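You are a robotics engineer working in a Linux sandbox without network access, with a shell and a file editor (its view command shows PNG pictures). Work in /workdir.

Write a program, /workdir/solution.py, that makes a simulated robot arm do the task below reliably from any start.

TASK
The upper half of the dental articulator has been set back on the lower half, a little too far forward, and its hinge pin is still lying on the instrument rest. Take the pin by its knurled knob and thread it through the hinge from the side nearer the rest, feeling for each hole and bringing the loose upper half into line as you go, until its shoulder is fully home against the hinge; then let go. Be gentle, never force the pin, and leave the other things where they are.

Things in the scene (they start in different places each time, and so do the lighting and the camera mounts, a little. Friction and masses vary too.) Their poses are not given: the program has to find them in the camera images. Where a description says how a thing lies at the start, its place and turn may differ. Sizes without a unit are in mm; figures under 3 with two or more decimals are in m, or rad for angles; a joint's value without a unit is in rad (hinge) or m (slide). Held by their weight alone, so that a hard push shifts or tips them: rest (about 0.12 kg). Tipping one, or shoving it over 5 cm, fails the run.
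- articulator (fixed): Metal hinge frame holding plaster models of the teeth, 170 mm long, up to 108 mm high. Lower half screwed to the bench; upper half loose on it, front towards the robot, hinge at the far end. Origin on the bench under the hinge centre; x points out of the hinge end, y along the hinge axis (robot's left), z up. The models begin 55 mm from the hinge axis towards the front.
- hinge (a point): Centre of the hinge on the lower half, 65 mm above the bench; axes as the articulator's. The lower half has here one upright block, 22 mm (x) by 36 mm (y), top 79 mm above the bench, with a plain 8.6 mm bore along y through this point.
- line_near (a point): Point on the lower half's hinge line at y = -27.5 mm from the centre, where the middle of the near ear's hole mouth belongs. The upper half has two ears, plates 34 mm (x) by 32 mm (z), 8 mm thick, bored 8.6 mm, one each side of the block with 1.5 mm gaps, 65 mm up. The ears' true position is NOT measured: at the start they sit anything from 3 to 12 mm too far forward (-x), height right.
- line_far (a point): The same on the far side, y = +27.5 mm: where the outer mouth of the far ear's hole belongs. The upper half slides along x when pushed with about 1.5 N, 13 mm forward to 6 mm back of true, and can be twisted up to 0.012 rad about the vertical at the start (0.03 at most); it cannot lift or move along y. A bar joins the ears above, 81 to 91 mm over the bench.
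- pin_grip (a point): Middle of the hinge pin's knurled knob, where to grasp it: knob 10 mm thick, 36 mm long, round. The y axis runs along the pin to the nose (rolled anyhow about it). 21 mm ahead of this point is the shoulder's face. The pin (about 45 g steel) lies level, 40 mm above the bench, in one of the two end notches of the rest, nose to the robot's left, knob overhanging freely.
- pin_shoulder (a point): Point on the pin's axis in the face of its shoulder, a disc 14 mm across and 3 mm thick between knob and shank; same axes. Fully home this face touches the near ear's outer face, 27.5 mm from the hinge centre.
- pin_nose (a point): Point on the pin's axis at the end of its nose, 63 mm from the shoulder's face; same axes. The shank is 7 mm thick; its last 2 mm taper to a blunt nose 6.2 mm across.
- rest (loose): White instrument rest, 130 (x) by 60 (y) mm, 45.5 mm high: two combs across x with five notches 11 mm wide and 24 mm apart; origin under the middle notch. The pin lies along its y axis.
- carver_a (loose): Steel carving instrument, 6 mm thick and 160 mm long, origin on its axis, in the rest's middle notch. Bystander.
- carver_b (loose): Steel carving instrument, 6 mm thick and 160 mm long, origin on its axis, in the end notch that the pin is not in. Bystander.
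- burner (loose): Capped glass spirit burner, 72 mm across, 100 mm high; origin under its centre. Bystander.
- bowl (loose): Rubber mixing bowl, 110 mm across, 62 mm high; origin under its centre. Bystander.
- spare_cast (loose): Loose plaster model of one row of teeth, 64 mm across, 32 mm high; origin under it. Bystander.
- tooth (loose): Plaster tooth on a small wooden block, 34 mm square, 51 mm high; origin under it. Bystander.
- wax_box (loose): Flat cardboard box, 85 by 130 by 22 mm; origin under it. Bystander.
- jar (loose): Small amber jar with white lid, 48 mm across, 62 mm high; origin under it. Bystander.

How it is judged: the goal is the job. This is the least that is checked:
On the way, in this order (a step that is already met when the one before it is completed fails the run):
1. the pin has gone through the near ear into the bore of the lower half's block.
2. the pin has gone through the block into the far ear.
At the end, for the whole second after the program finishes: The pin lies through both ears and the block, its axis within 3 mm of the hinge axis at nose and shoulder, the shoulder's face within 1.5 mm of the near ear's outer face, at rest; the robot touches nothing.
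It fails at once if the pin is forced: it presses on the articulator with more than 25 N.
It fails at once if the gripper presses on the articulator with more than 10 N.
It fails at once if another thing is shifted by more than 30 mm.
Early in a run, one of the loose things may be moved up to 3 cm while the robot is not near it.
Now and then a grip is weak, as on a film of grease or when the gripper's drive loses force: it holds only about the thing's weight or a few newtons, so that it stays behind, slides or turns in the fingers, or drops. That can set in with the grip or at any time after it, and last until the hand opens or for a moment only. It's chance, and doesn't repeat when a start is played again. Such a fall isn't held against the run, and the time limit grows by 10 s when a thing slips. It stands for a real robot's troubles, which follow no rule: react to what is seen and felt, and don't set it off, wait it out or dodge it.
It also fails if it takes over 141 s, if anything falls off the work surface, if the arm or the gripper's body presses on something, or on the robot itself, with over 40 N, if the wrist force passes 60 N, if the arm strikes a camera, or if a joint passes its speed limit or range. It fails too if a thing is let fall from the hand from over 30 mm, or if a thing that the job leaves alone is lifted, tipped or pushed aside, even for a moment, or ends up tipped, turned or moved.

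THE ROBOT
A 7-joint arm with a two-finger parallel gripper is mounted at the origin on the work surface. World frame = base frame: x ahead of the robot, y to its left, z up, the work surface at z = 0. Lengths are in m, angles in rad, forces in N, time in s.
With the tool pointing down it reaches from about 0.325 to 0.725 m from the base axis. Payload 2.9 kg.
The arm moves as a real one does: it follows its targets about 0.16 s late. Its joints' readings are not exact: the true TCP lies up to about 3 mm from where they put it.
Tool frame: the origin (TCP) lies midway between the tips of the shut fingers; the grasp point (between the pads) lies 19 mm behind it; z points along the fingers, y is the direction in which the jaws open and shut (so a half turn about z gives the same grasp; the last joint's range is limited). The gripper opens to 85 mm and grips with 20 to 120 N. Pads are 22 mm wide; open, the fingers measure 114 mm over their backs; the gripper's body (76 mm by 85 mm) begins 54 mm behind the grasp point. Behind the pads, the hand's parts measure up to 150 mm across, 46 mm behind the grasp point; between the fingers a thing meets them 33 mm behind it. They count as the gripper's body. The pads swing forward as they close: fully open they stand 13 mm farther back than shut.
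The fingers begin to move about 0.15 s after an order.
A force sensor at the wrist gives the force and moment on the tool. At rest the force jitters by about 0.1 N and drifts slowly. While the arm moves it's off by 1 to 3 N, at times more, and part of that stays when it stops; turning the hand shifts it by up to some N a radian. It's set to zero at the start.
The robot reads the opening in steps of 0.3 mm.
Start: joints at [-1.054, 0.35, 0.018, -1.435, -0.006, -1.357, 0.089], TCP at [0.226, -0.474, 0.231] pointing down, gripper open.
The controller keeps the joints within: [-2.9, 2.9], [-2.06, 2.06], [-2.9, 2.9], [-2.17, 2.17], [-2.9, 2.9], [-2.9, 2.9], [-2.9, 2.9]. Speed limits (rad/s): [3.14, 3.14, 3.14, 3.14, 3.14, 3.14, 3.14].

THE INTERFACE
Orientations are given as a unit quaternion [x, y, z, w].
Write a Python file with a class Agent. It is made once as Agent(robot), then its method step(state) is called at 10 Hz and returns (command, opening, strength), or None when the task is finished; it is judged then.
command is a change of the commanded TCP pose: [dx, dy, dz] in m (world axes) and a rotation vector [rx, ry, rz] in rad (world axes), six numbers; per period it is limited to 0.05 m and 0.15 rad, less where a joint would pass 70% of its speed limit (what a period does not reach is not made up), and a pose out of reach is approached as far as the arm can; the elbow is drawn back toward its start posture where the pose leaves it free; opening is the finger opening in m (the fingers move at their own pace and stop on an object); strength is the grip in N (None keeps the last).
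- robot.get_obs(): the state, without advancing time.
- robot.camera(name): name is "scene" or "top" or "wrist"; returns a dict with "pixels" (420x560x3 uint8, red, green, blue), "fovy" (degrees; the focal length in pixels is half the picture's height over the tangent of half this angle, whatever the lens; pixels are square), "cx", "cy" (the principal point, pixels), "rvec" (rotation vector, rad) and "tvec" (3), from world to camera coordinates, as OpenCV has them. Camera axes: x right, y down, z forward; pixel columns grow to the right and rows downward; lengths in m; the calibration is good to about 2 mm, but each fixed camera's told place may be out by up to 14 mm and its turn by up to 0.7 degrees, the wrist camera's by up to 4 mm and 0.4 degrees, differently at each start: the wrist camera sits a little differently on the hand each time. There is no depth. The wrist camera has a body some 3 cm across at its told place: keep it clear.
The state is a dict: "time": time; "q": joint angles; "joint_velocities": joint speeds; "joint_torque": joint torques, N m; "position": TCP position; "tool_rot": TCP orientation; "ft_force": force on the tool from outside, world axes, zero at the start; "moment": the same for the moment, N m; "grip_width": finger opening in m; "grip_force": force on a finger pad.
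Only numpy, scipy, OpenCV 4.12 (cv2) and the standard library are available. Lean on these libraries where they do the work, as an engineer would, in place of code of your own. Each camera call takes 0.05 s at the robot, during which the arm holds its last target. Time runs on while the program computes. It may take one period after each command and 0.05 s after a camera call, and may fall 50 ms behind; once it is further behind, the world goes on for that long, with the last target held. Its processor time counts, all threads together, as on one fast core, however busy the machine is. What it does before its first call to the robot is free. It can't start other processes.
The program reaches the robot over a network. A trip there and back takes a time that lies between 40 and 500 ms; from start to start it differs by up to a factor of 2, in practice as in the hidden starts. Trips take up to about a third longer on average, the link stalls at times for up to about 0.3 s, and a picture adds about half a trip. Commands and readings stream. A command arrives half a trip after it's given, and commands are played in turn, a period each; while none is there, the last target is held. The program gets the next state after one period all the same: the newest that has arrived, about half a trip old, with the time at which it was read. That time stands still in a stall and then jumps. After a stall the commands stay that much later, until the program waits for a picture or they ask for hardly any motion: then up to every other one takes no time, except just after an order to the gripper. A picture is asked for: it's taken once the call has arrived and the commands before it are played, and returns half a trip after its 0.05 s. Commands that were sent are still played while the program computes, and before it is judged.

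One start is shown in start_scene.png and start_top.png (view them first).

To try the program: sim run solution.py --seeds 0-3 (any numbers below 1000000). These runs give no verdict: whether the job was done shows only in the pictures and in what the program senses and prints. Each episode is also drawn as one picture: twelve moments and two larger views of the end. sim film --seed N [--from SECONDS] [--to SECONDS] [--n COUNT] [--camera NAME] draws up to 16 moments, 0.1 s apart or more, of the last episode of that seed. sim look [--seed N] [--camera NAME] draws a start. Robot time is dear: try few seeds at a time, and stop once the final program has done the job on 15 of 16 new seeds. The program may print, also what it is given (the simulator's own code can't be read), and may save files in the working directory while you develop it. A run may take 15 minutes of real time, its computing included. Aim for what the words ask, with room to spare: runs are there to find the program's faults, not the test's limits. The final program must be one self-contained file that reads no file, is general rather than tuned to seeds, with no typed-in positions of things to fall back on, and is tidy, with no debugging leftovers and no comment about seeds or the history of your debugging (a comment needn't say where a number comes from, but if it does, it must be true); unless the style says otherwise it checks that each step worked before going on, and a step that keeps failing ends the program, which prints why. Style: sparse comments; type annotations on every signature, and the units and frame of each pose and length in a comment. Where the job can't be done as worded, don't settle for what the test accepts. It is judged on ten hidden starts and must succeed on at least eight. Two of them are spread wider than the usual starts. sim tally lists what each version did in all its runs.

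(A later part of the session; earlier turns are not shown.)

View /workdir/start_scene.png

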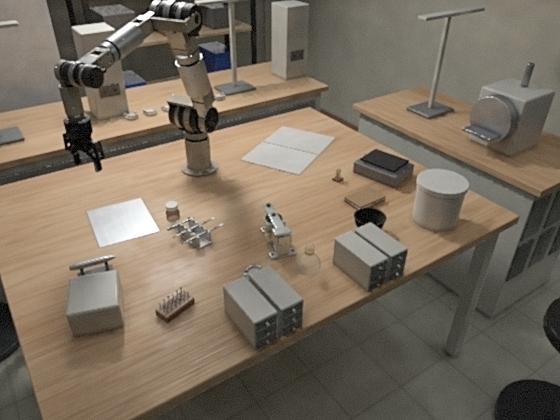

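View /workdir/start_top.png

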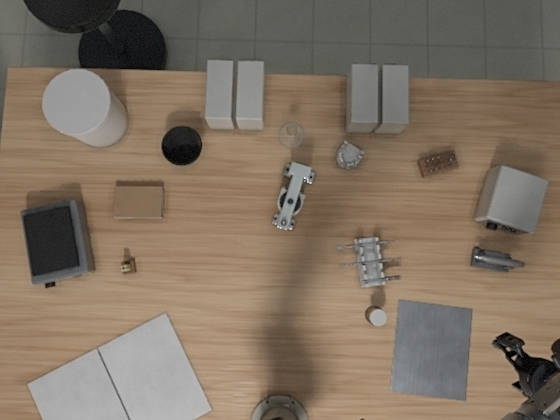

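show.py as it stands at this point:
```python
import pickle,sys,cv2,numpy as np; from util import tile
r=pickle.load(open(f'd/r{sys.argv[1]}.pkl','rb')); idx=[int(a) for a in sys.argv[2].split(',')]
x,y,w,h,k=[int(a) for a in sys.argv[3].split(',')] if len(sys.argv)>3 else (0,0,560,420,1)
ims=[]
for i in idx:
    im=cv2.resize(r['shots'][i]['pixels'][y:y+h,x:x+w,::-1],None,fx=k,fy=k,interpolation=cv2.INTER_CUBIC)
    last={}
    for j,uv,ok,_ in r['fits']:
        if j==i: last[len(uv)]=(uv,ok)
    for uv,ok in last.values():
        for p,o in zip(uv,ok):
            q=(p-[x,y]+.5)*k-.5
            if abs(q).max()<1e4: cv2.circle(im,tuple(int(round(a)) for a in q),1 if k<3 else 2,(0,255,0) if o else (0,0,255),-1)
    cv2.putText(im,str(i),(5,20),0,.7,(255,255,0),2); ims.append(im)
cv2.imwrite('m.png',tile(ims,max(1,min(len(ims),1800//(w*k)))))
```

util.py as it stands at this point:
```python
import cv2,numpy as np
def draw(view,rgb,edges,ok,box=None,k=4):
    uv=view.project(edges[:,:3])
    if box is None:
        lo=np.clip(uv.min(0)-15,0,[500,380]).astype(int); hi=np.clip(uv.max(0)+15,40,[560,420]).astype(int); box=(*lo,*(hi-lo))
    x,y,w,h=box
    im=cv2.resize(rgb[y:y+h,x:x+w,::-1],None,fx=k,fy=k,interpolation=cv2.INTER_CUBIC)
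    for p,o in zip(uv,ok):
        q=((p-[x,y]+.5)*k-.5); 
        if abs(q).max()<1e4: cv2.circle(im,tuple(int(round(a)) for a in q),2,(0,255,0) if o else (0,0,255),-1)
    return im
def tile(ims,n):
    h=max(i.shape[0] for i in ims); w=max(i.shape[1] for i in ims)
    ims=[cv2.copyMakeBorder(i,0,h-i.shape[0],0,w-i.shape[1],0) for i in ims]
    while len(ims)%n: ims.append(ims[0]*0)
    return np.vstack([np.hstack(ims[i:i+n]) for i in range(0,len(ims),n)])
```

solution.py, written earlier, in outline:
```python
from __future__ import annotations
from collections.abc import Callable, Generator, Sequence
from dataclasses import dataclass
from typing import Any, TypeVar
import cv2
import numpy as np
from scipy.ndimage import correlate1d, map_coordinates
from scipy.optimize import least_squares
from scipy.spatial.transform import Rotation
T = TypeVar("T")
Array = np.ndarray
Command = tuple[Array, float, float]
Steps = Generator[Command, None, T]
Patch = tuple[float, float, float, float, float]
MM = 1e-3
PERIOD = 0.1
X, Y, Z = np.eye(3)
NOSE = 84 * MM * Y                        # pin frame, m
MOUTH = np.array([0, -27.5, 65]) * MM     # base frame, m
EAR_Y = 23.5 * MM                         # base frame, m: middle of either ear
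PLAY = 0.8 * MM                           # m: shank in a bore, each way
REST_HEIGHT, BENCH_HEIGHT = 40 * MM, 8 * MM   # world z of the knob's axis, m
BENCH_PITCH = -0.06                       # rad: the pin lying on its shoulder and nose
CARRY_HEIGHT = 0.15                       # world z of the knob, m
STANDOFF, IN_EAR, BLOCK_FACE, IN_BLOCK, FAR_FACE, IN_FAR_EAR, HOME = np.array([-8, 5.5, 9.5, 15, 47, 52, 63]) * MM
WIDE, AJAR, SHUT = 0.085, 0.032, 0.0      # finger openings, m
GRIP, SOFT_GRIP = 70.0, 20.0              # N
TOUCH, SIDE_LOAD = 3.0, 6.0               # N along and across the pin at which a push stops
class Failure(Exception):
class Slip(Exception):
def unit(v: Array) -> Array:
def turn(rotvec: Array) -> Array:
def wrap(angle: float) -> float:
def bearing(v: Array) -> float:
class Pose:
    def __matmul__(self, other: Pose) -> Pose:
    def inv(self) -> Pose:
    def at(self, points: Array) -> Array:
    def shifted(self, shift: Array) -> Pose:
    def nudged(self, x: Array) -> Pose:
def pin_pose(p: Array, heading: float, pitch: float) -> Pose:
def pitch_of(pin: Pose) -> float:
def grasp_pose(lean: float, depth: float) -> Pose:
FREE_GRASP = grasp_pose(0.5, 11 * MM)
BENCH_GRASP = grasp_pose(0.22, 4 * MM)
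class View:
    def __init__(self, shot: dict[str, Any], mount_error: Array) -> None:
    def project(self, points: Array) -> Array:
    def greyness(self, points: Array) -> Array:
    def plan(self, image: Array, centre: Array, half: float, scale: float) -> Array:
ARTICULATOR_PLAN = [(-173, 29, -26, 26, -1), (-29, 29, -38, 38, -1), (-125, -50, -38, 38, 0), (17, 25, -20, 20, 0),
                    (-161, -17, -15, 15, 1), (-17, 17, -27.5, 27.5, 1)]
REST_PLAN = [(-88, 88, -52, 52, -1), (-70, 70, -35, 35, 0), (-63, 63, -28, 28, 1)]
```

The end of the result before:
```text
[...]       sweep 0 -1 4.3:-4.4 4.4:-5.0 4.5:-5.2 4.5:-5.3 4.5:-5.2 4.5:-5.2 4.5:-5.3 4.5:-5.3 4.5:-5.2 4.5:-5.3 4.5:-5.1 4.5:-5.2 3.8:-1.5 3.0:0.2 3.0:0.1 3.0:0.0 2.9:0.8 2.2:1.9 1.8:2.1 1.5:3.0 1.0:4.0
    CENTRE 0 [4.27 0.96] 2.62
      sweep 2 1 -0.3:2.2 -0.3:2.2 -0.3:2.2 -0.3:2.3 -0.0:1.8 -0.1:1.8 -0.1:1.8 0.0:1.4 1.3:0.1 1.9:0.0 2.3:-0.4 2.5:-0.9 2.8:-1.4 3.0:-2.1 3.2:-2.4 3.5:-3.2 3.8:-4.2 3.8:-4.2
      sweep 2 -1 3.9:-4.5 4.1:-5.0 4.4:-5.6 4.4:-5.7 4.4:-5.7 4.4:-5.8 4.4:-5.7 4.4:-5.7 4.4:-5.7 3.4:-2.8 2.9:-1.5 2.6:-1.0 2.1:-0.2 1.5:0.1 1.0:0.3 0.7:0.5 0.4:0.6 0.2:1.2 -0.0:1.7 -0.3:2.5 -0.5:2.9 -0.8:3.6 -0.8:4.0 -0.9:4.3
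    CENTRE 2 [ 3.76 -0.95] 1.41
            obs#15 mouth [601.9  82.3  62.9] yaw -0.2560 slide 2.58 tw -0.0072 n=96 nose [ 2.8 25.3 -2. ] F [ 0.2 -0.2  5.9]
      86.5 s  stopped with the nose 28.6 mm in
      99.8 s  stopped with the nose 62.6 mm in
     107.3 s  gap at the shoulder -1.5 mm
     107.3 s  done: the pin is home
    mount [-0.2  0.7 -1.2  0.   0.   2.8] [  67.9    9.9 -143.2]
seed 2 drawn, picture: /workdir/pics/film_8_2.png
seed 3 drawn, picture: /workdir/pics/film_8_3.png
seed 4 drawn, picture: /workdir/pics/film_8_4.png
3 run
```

```bash
cd /workdir; python3 show.py 23654 7,8,9,14,15,18 20,0,300,260,2; cp m.png m2.png;  python3 -c "
import pickle,numpy as np
np.set_printoptions(precision=1,suppress=True,linewidth=250)
for k in ('23677','23654','23635'):
  r=pickle.load(open(f'd/r{k}.pkl','rb'))
  for j,uv,ok,x in r['fits']:
    if 2<=j<=6: print(k,j,round(r['shots'][j]['st']['time'],1),ok.sum(),x*1e3)
"; python3 show.py 23654 2,3,4,5,6 180,70,170,280,2
```

View /workdir/m2.png

View /workdir/m.png

```text
23677 2 7.9 29 [  0.4   1.5  -5.8  18.7 -30.5]
23677 2 7.9 41 [ 0.8  0.5 -4.6 57.1 11.1]
23677 2 7.9 15 [  0.8  -3.1  -3.3   8.  139.7]
23677 2 7.9 20 [  0.    0.5  -0.5 -92.7  17.9]
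23677 3 11.5 31 [ -3.   -1.9   3.3   7.9 -17.3]
23677 3 11.5 41 [  0.2   0.3   3.5 -49.4   3.3]
23677 3 11.5 42 [ 0.2 -0.2  2.7  0.   2.5]
23677 4 14.7 29 [ 0.   0.3 -1.   7.  -2.2]
23677 4 14.7 40 [-0.1 -0.1 -1.9 29.9 -1.6]
23677 4 14.7 39 [ 0.1 -0.1  2.6  0.   1.7]
23677 5 19.9 28 [-0.  -0.2 -0.2  0.1  0. ]
23677 6 22.3 15 [-0.  -0.  -0.   0.5 -0. ]
23654 2 7.7 30 [-3.   2.9 -8.2  9.3 55.7]
23654 2 7.7 43 [ -1.6   1.3  -7.2  73.7 -19.4]
23654 2 7.7 11 [ 0.6  0.1  1.7 -2.4 76.8]
23654 2 7.7 21 [-0.  -0.3 -0.6 34.9 -1.1]
23654 2 7.7 21 [ 0.2 -0.5 -1.1  0.  -7.7]
23654 3 12.2 32 [ 2.7 -5.5  9.5  1.1 13.8]
23654 3 12.2 43 [  0.1   0.7   2.  -57.9   2. ]
23654 3 12.2 43 [0.  0.2 1.2 0.  1.2]
23654 4 14.5 33 [-0.1  0.1 -0.6  3.9  0.1]
23654 4 14.5 43 [-0.1 -0.2 -0.5 21.2 -1. ]
23654 4 14.5 43 [0.  0.1 1.  0.  1.2]
23654 5 19.1 27 [-0.  -0.2  0.1  0.1  0. ]
23654 6 21.2 10 [ 0.  -0.1  0.  -0.   0. ]
23635 2 7.5 34 [-1.1  1.2 -8.2 41.3 10.6]
23635 2 7.5 45 [-0.3  0.5 -2.2 21.3 -2.6]
23635 2 7.5 15 [ 0.1 -1.2 -0.7 -1.4 12.1]
23635 2 7.5 25 [-0.1  0.4  1.1 14.7  3.8]
23635 2 7.5 25 [ 0.1 -0.2 -0.3  0.   0.3]
23635 3 10.5 33 [  0.7  -2.4   5.9 -26.7   6.7]
23635 3 10.5 45 [  0.1  -0.1   3.  -37.3   1.5]
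23635 3 10.5 45 [-0.   0.  -0.1 -0.  -0.1]
23635 4 13.5 34 [ 0.   0.1 -0.7  3.1 -0.9]
23635 4 13.5 44 [ 0.   0.   0.4 -5.4  0.6]
23635 4 13.5 44 [-0.   0.  -0.2 -0.  -0.1]
23635 5 18.3 26 [-0.  -0.4  0.5  0.   0. ]
23635 6 20.4 10 [ 0.   0.2  0.  -7.  -0. ]
```

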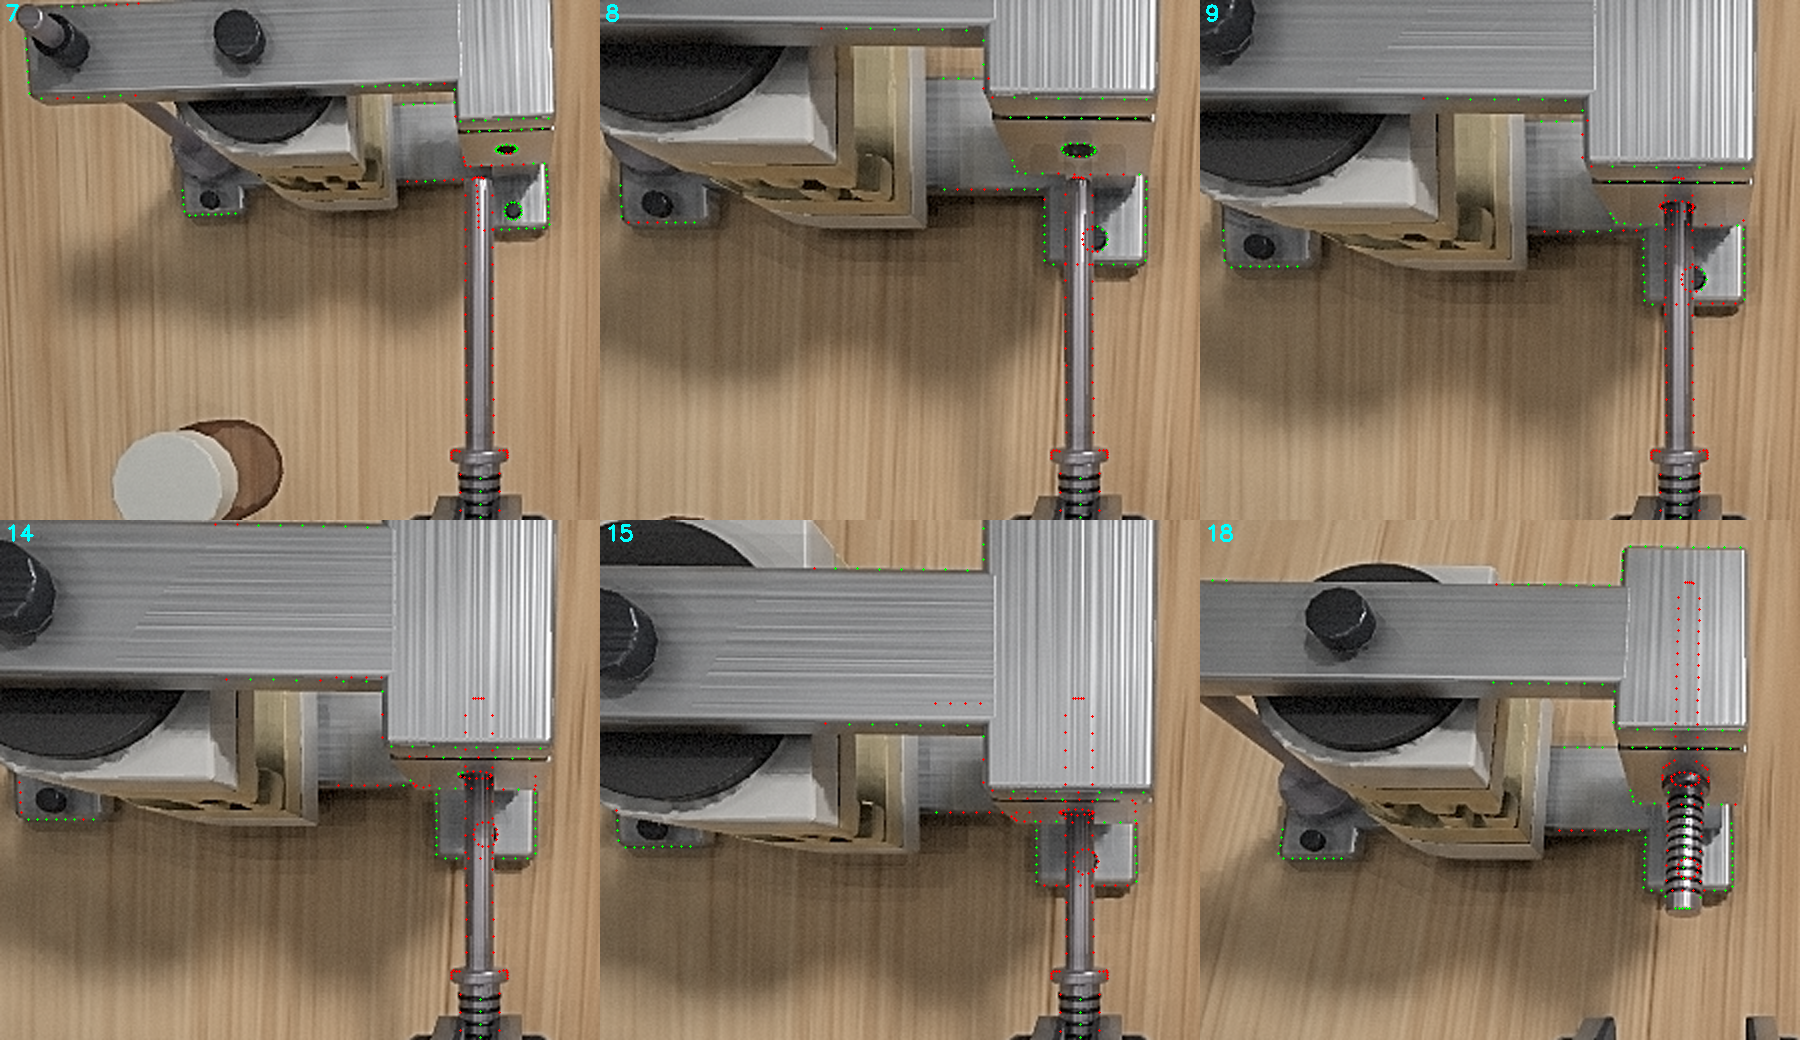

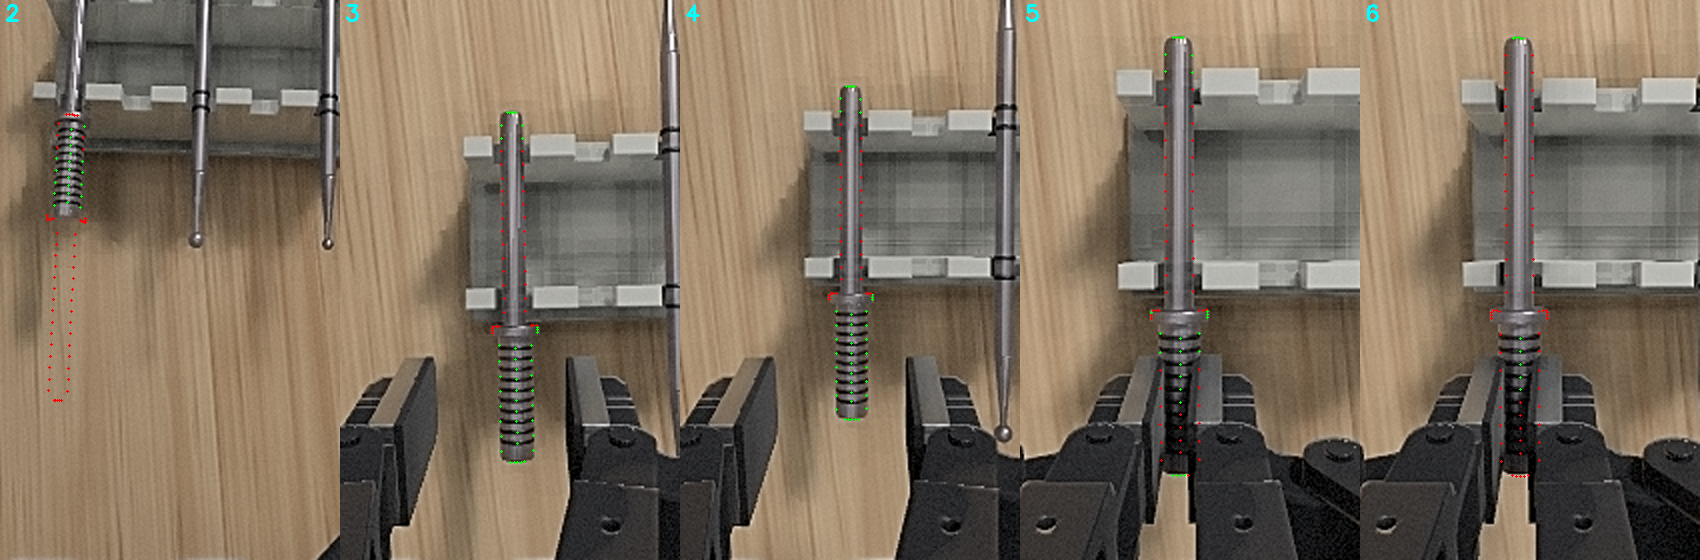

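```bash
cd /workdir; cat > c3.py <<'E'
import pickle; from solution import *; from util import *
np.set_printoptions(precision=2,suppress=True,linewidth=200)
# id: mouth estimate, yaw, touch correction (x,y,z), slide, views
RUN={'23677':((582.6,-33.85,62.6),-.255,(2.22,-.6,1.58),{7:-5.2,8:-5.1,9:-5.1,10:-5,11:-5.1,12:-.6,13:.4,14:.1,18:1.5}),
 '23654':((609.,67.7,60.9),.044,(2.4,-.6,1.67),{7:-1.3,8:-1.3,9:-1.3,10:-1.2,12:0,15:1.3,18:1.7}),
 '23635':((601.8,82.4,62.7),-.256,(2.62,-.4,1.41),{7:-1.3,8:-1.3,9:-1.5,10:-.9,11:.3,14:.8,18:2}),
 '23693':((672.6,78.4,62.1),.262,None,{6:-7.7,7:-7.7,8:-7.6,9:-.8}),
 '23833':((577.9,127.7,61.5),-.304,None,{6:-8.5,12:-8.6,13:-8.6,14:-8.6})}
D=dict(bn=27.3,bf=27.3,bx=16.6,an=14.8,af=14.8,az=90.6,ax=-158.6,ez=49.1,ex=16.8,gz=81.7,hr=4.1,r1=14.1,r0=-18.9,rw=42.2,rz=7.6,bw=18,bwf=17,sx=-2.4,sy=34.7,sz=10.7,sr=4.,f0=-157.3,fw=29.1,tx=-142.5,ty=23,kx=-86,kz=97,kr=8)
L2D=DARK_TO_LIGHT
def models(d):
    globals().update(d)
    U=dict(barn=line((-15,-bn,az),(15,-bn,az),-Y,8),barnL=line((-15,-bn,az),(15,-bn,az),Y,8,L2D),barf=line((-15,bf,az),(15,bf,az),Y,8),barx=np.vstack([line((-bx,17,az),(-bx,26,az),-X,4),line((-bx,-17,az),(-bx,-26,az),-X,3)]),
      af1=line((-20,af,az),(-48,af,az),Y,8),af2=line((-122,af,az),(-145,af,az),Y,8),an1=line((-20,-an,az),(-48,-an,az),-Y,7),an2=line((-125,-an,az),(-155,-an,az),-Y,7),anL=line((-20,-an,az),(-155,-an,az),Y,20,L2D),ax=line((ax,-13,az),(ax,5,az),-X,6),
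      ear=line((-15,-27.5,ez),(15,-27.5,ez),Z,8),earx=line((-ex,-27.5,50),(-ex,-27.5,58),X,3),groove=line((-13,-27.5,gz),(13,-27.5,gz),Z,8,DARK_LINE),hole=circle((0,-27.5,65),hr,X,Z,16),holeL=circle((0,-27.5,65),4.3,X,Z,16,L2D))
    L=dict(rn=line((-16,-rw,rz),(12,-rw,rz),-Y,8),r1=line((r1,-40,rz),(r1,-15,rz),X,10),r0=line((r0,-40,rz),(r0,-21,rz),-X,8),bn=line((-50,-bw,rz),(-22,-bw,rz),-Y,8),bf=line((-50,bwf,rz),(-37,bwf,rz),Y,4),
      screw=circle((sx,-sy,sz),sr,X,Y,14,L2D),fn=line((f0+2,-fw,rz),(f0+24,-fw,rz),-Y,8),f0=line((f0,-fw+2,rz),(f0,-fw+12,rz),-X,6),fscrew=circle((tx,-ty,sz),sr,X,Y,14,L2D))
    return U,L
U,L=models(D); names=list(U)+list(L); sizes=[len(e) for e in [*U.values(),*L.values()]]; lab=np.repeat(names,sizes)
V=[]
for j,(k,(m,yaw,cor,vs)) in enumerate(RUN.items()):
    r=pickle.load(open(f'd/r{k}.pkl','rb')); Rz=turn(Z*yaw); M=Pose((np.array(m)+Rz@(cor or (2.4,-.5,1.55)))*MM,Rz)
    c0=r['shots'][0]; mount=Pose(c0['st']['position'],Rotation.from_quat(c0['st']['tool_rot']).as_matrix()).inv()@View(c0,np.zeros(6)).told
    for i,s in vs.items():
        if i==18 and k!='23654': i=len(r['shots'])-1
        c=r['shots'][i]; v=View(c,np.r_[c['me'],0,0,0][:6]); pin=v.told@mount.inv()@Pose(*c['held'])
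        if i>=17: pin=M@Pose(Y*-.021,np.eye(3))
        V.append(dict(v=v,M=M,s=(s-2.4)*MM,run=j,pin=pin,cor=cor,c=c,i=i,far=i>=17 or M.inv().at(pin.p)[2]>.03))
K=[k for k in D if k[0]!='k']; d0=np.array([D[k] for k in K],float); n=len(K); nr=len(RUN)
def unpack(z):
    U,L=models(dict(D,**dict(zip(K,d0+z[:n])))); U=np.vstack(list(U.values())); L=np.vstack(list(L.values())); out=[]
    G=z[n:n+nr*7].reshape(-1,7)*MM; P=z[n+nr*7:].reshape(-1,7)*MM
    for w,p in zip(V,P):
        g=G[w['run']]; B=w['M'].nudged(g[:6]+p[:6])@Pose(-MOUTH,np.eye(3))
        out.append(np.vstack([placed(U,B@Pose(X*(w['s']+p[6]),turn(Z*g[6]))),placed(L,B)]))
    return out
sg=np.concatenate([np.full(n,2.)]+[[.15,.15,.15,4,4,8,8] if c[2] else [1,1,1,4,4,8,8] for c in RUN.values()]+[[.6,.6,.6,1.5,1.5,1.5,2] if w['far'] else [.2,.2,.2,.7,.7,.7,2] for w in V])
sg[K.index('az')]=.3
z=np.zeros(len(sg))
for w,e in zip(V,unpack(z)):
    showing=np.clip(-w['M'].inv().at(w['pin'].p)[1],.02,.086); ax_=w['v'].project(w['pin'].at(np.linspace(-.02,showing,60)[:,None]*Y))
    w['use']=(np.linalg.norm(w['v'].project(e[:,:3])[:,None]-ax_,axis=2).min(1)>10)
for reach in (4,3,2.5):
    obs=[find_edges(w['v'],e,reach) for w,e in zip(V,unpack(z))]
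    def ms(z): return [np.sum((w['v'].project(e[:,:3])-t)*nn,1) for w,e,(t,nn,f) in zip(V,unpack(z),obs)]
    def res(z): return np.concatenate([np.arctan(m[f&w['use']])*.8 for m,w,(t,nn,f) in zip(ms(z),V,obs)]+[z/sg])
    z=least_squares(res,z,x_scale=sg,max_nfev=6).x
print(dict(zip(K,(d0+z[:n]).round(2).tolist()))); print(z[n:n+nr*7].reshape(-1,7))
m=ms(z)
for nm in names:
    row=''
    for j in range(nr):
        a=[(mm[(lab==nm)&w['use']&o[2]],((lab==nm)&w['use']&(w['v'].project(e[:,:3])>4).all(1)).sum()) for mm,w,o,e in zip(m,V,obs,unpack(z)) if w['run']==j]
        x=np.concatenate([b[0] for b in a]); row+=' | %3d%% %5.2f %4.2f'%(100*len(x)/max(1,sum(b[1] for b in a)),np.median(x) if len(x) else 0,np.std(x) if len(x) else 0)
    print('%7s'%nm,row)
E
time python3 c3.py
```

```text
{'bn': 27.25, 'bf': 26.76, 'bx': 16.62, 'an': 14.71, 'af': 14.51, 'az': 90.21, 'ax': -157.81, 'ez': 49.13, 'ex': 16.83, 'gz': 81.63, 'hr': 4.04, 'r1': 14.32, 'r0': -18.78, 'rw': 41.68, 'rz': 7.01, 'bw': 17.22, 'bwf': 17.93, 'sx': -2.53, 'sy': 34.05, 'sz': 10.07, 'sr': 4.33, 'f0': -156.6, 'fw': 29.05, 'tx': -142.58, 'ty': 23.57}
[[  0.13  -0.13  -0.08   5.62  -3.11  -0.53   3.91]
 [ -0.    -0.06  -0.08   0.05   1.99  -3.27  -5.88]
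 [ -0.06  -0.18  -0.1    1.62   2.02  -3.15   1.84]
 [  0.05  -0.04  -0.6    1.97   3.97   1.16 -11.1 ]
 [ -0.39  -0.13   0.16  -2.05   2.59   3.34  -2.57]]
   barn  |  88% -0.67 0.53 |  94% -0.09 0.42 |  94% -0.41 0.37 |  93% -0.43 0.61 |  92% -0.11 0.51
  barnL  |  88% -1.92 1.26 |  98% -2.37 0.80 |  98% -0.78 0.82 | 100% -1.15 1.02 | 100% -2.06 0.77
   barf  | 120% -0.10 0.21 | 100%  0.04 0.12 | 100%  0.14 0.22 | 100% -0.10 0.09 | 100% -0.18 0.12
   barx  |  98% -0.03 0.39 |  62%  0.04 0.20 | 102%  0.05 0.24 | 111% -0.41 0.40 |  77%  0.02 0.37
    af1  | 114% -0.03 0.74 |  93%  0.01 0.24 | 100% -0.10 0.26 | 100%  0.22 0.16 | 100%  0.23 0.28
    af2  | 111% -0.04 0.16 | 325%  1.12 0.99 | 113% -0.35 0.17 | 100%  1.50 0.17 | 100%  1.07 0.49
    an1  |  85% -0.47 0.35 |  87% -0.14 0.43 | 100% -0.19 0.33 |  85% -0.80 0.47 |  92% -0.99 0.74
    an2  | 111% -0.37 0.20 | 112%  0.03 0.29 | 100% -0.17 0.15 | 100% -1.91 0.18 | 100% -0.89 0.29
    anL  |  91% -0.33 0.88 |  90% -1.13 1.22 | 100%  0.08 0.66 | 101% -0.86 0.55 | 101% -0.63 0.73
     ax  | 100% -0.02 0.16 | 100%  0.11 0.21 | 100%  0.17 0.07 | 100%  0.30 0.73 |  91% -0.17 0.24
    ear  |  93%  0.05 0.34 |  92%  0.09 0.66 | 100% -0.03 0.19 |  86%  0.07 0.22 |  84% -0.17 0.38
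   earx  | 100% -0.07 0.26 |  84%  0.13 0.28 | 100%  0.20 0.19 | 100% -0.06 0.16 | 100% -0.21 0.32
 groove  |  94% -0.11 1.11 |  98%  0.05 0.18 |  98% -0.05 0.10 |  96%  0.08 0.35 |  88%  0.22 0.22
   hole  | 100% -0.06 0.28 | 100% -0.14 0.42 | 100% -0.07 0.31 |  75% -0.09 0.28 | 100%  0.16 0.28
  holeL  |  96%  0.34 0.20 | 100%  0.35 0.21 | 100%  0.34 0.27 |  96%  0.23 0.23 |  80%  0.63 0.84
     rn  | 100% -0.51 0.70 | 100%  0.39 0.80 | 100% -0.39 0.53 | 100%  0.44 0.69 | 100% -0.09 0.37
     r1  | 100% -0.06 0.24 |  97%  0.00 0.40 | 100% -0.01 0.25 | 100% -0.05 0.28 | 100%  0.15 0.36
     r0  | 100%  0.02 0.27 |  97%  0.01 0.19 | 100% -0.14 0.15 | 100% -0.04 0.18 |   0%  0.00 0.00
     bn  | 100%  0.11 0.30 |  50% -0.24 0.87 | 100% -0.03 0.25 | 100% -0.04 0.23 |  83% -0.14 0.74
     bf  |  91%  0.13 0.33 |  71%  0.04 0.34 |  96% -0.17 0.23 |  76% -0.17 0.80 |  68%  1.27 1.15
  screw  | 100%  0.11 0.34 | 100%  0.31 0.26 | 100%  0.18 0.26 | 100%  0.24 0.36 | 100%  0.29 0.68
     fn  | 100% -0.14 0.74 | 100% -0.26 0.80 | 100% -0.11 0.45 | 100%  0.46 0.82 | 100%  0.71 1.02
     f0  | 100% -0.12 0.18 |  97% -0.06 0.33 | 100% -0.01 0.30 | 100%  0.09 0.15 | 100%  0.06 0.25
 fscrew  |  92%  0.02 0.65 |  97% -0.28 0.67 | 100% -0.23 0.54 | 100% -0.02 0.56 | 100% -0.17 0.54

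real	0m37.399s
user	0m50.883s
sys	0m0.438s
```

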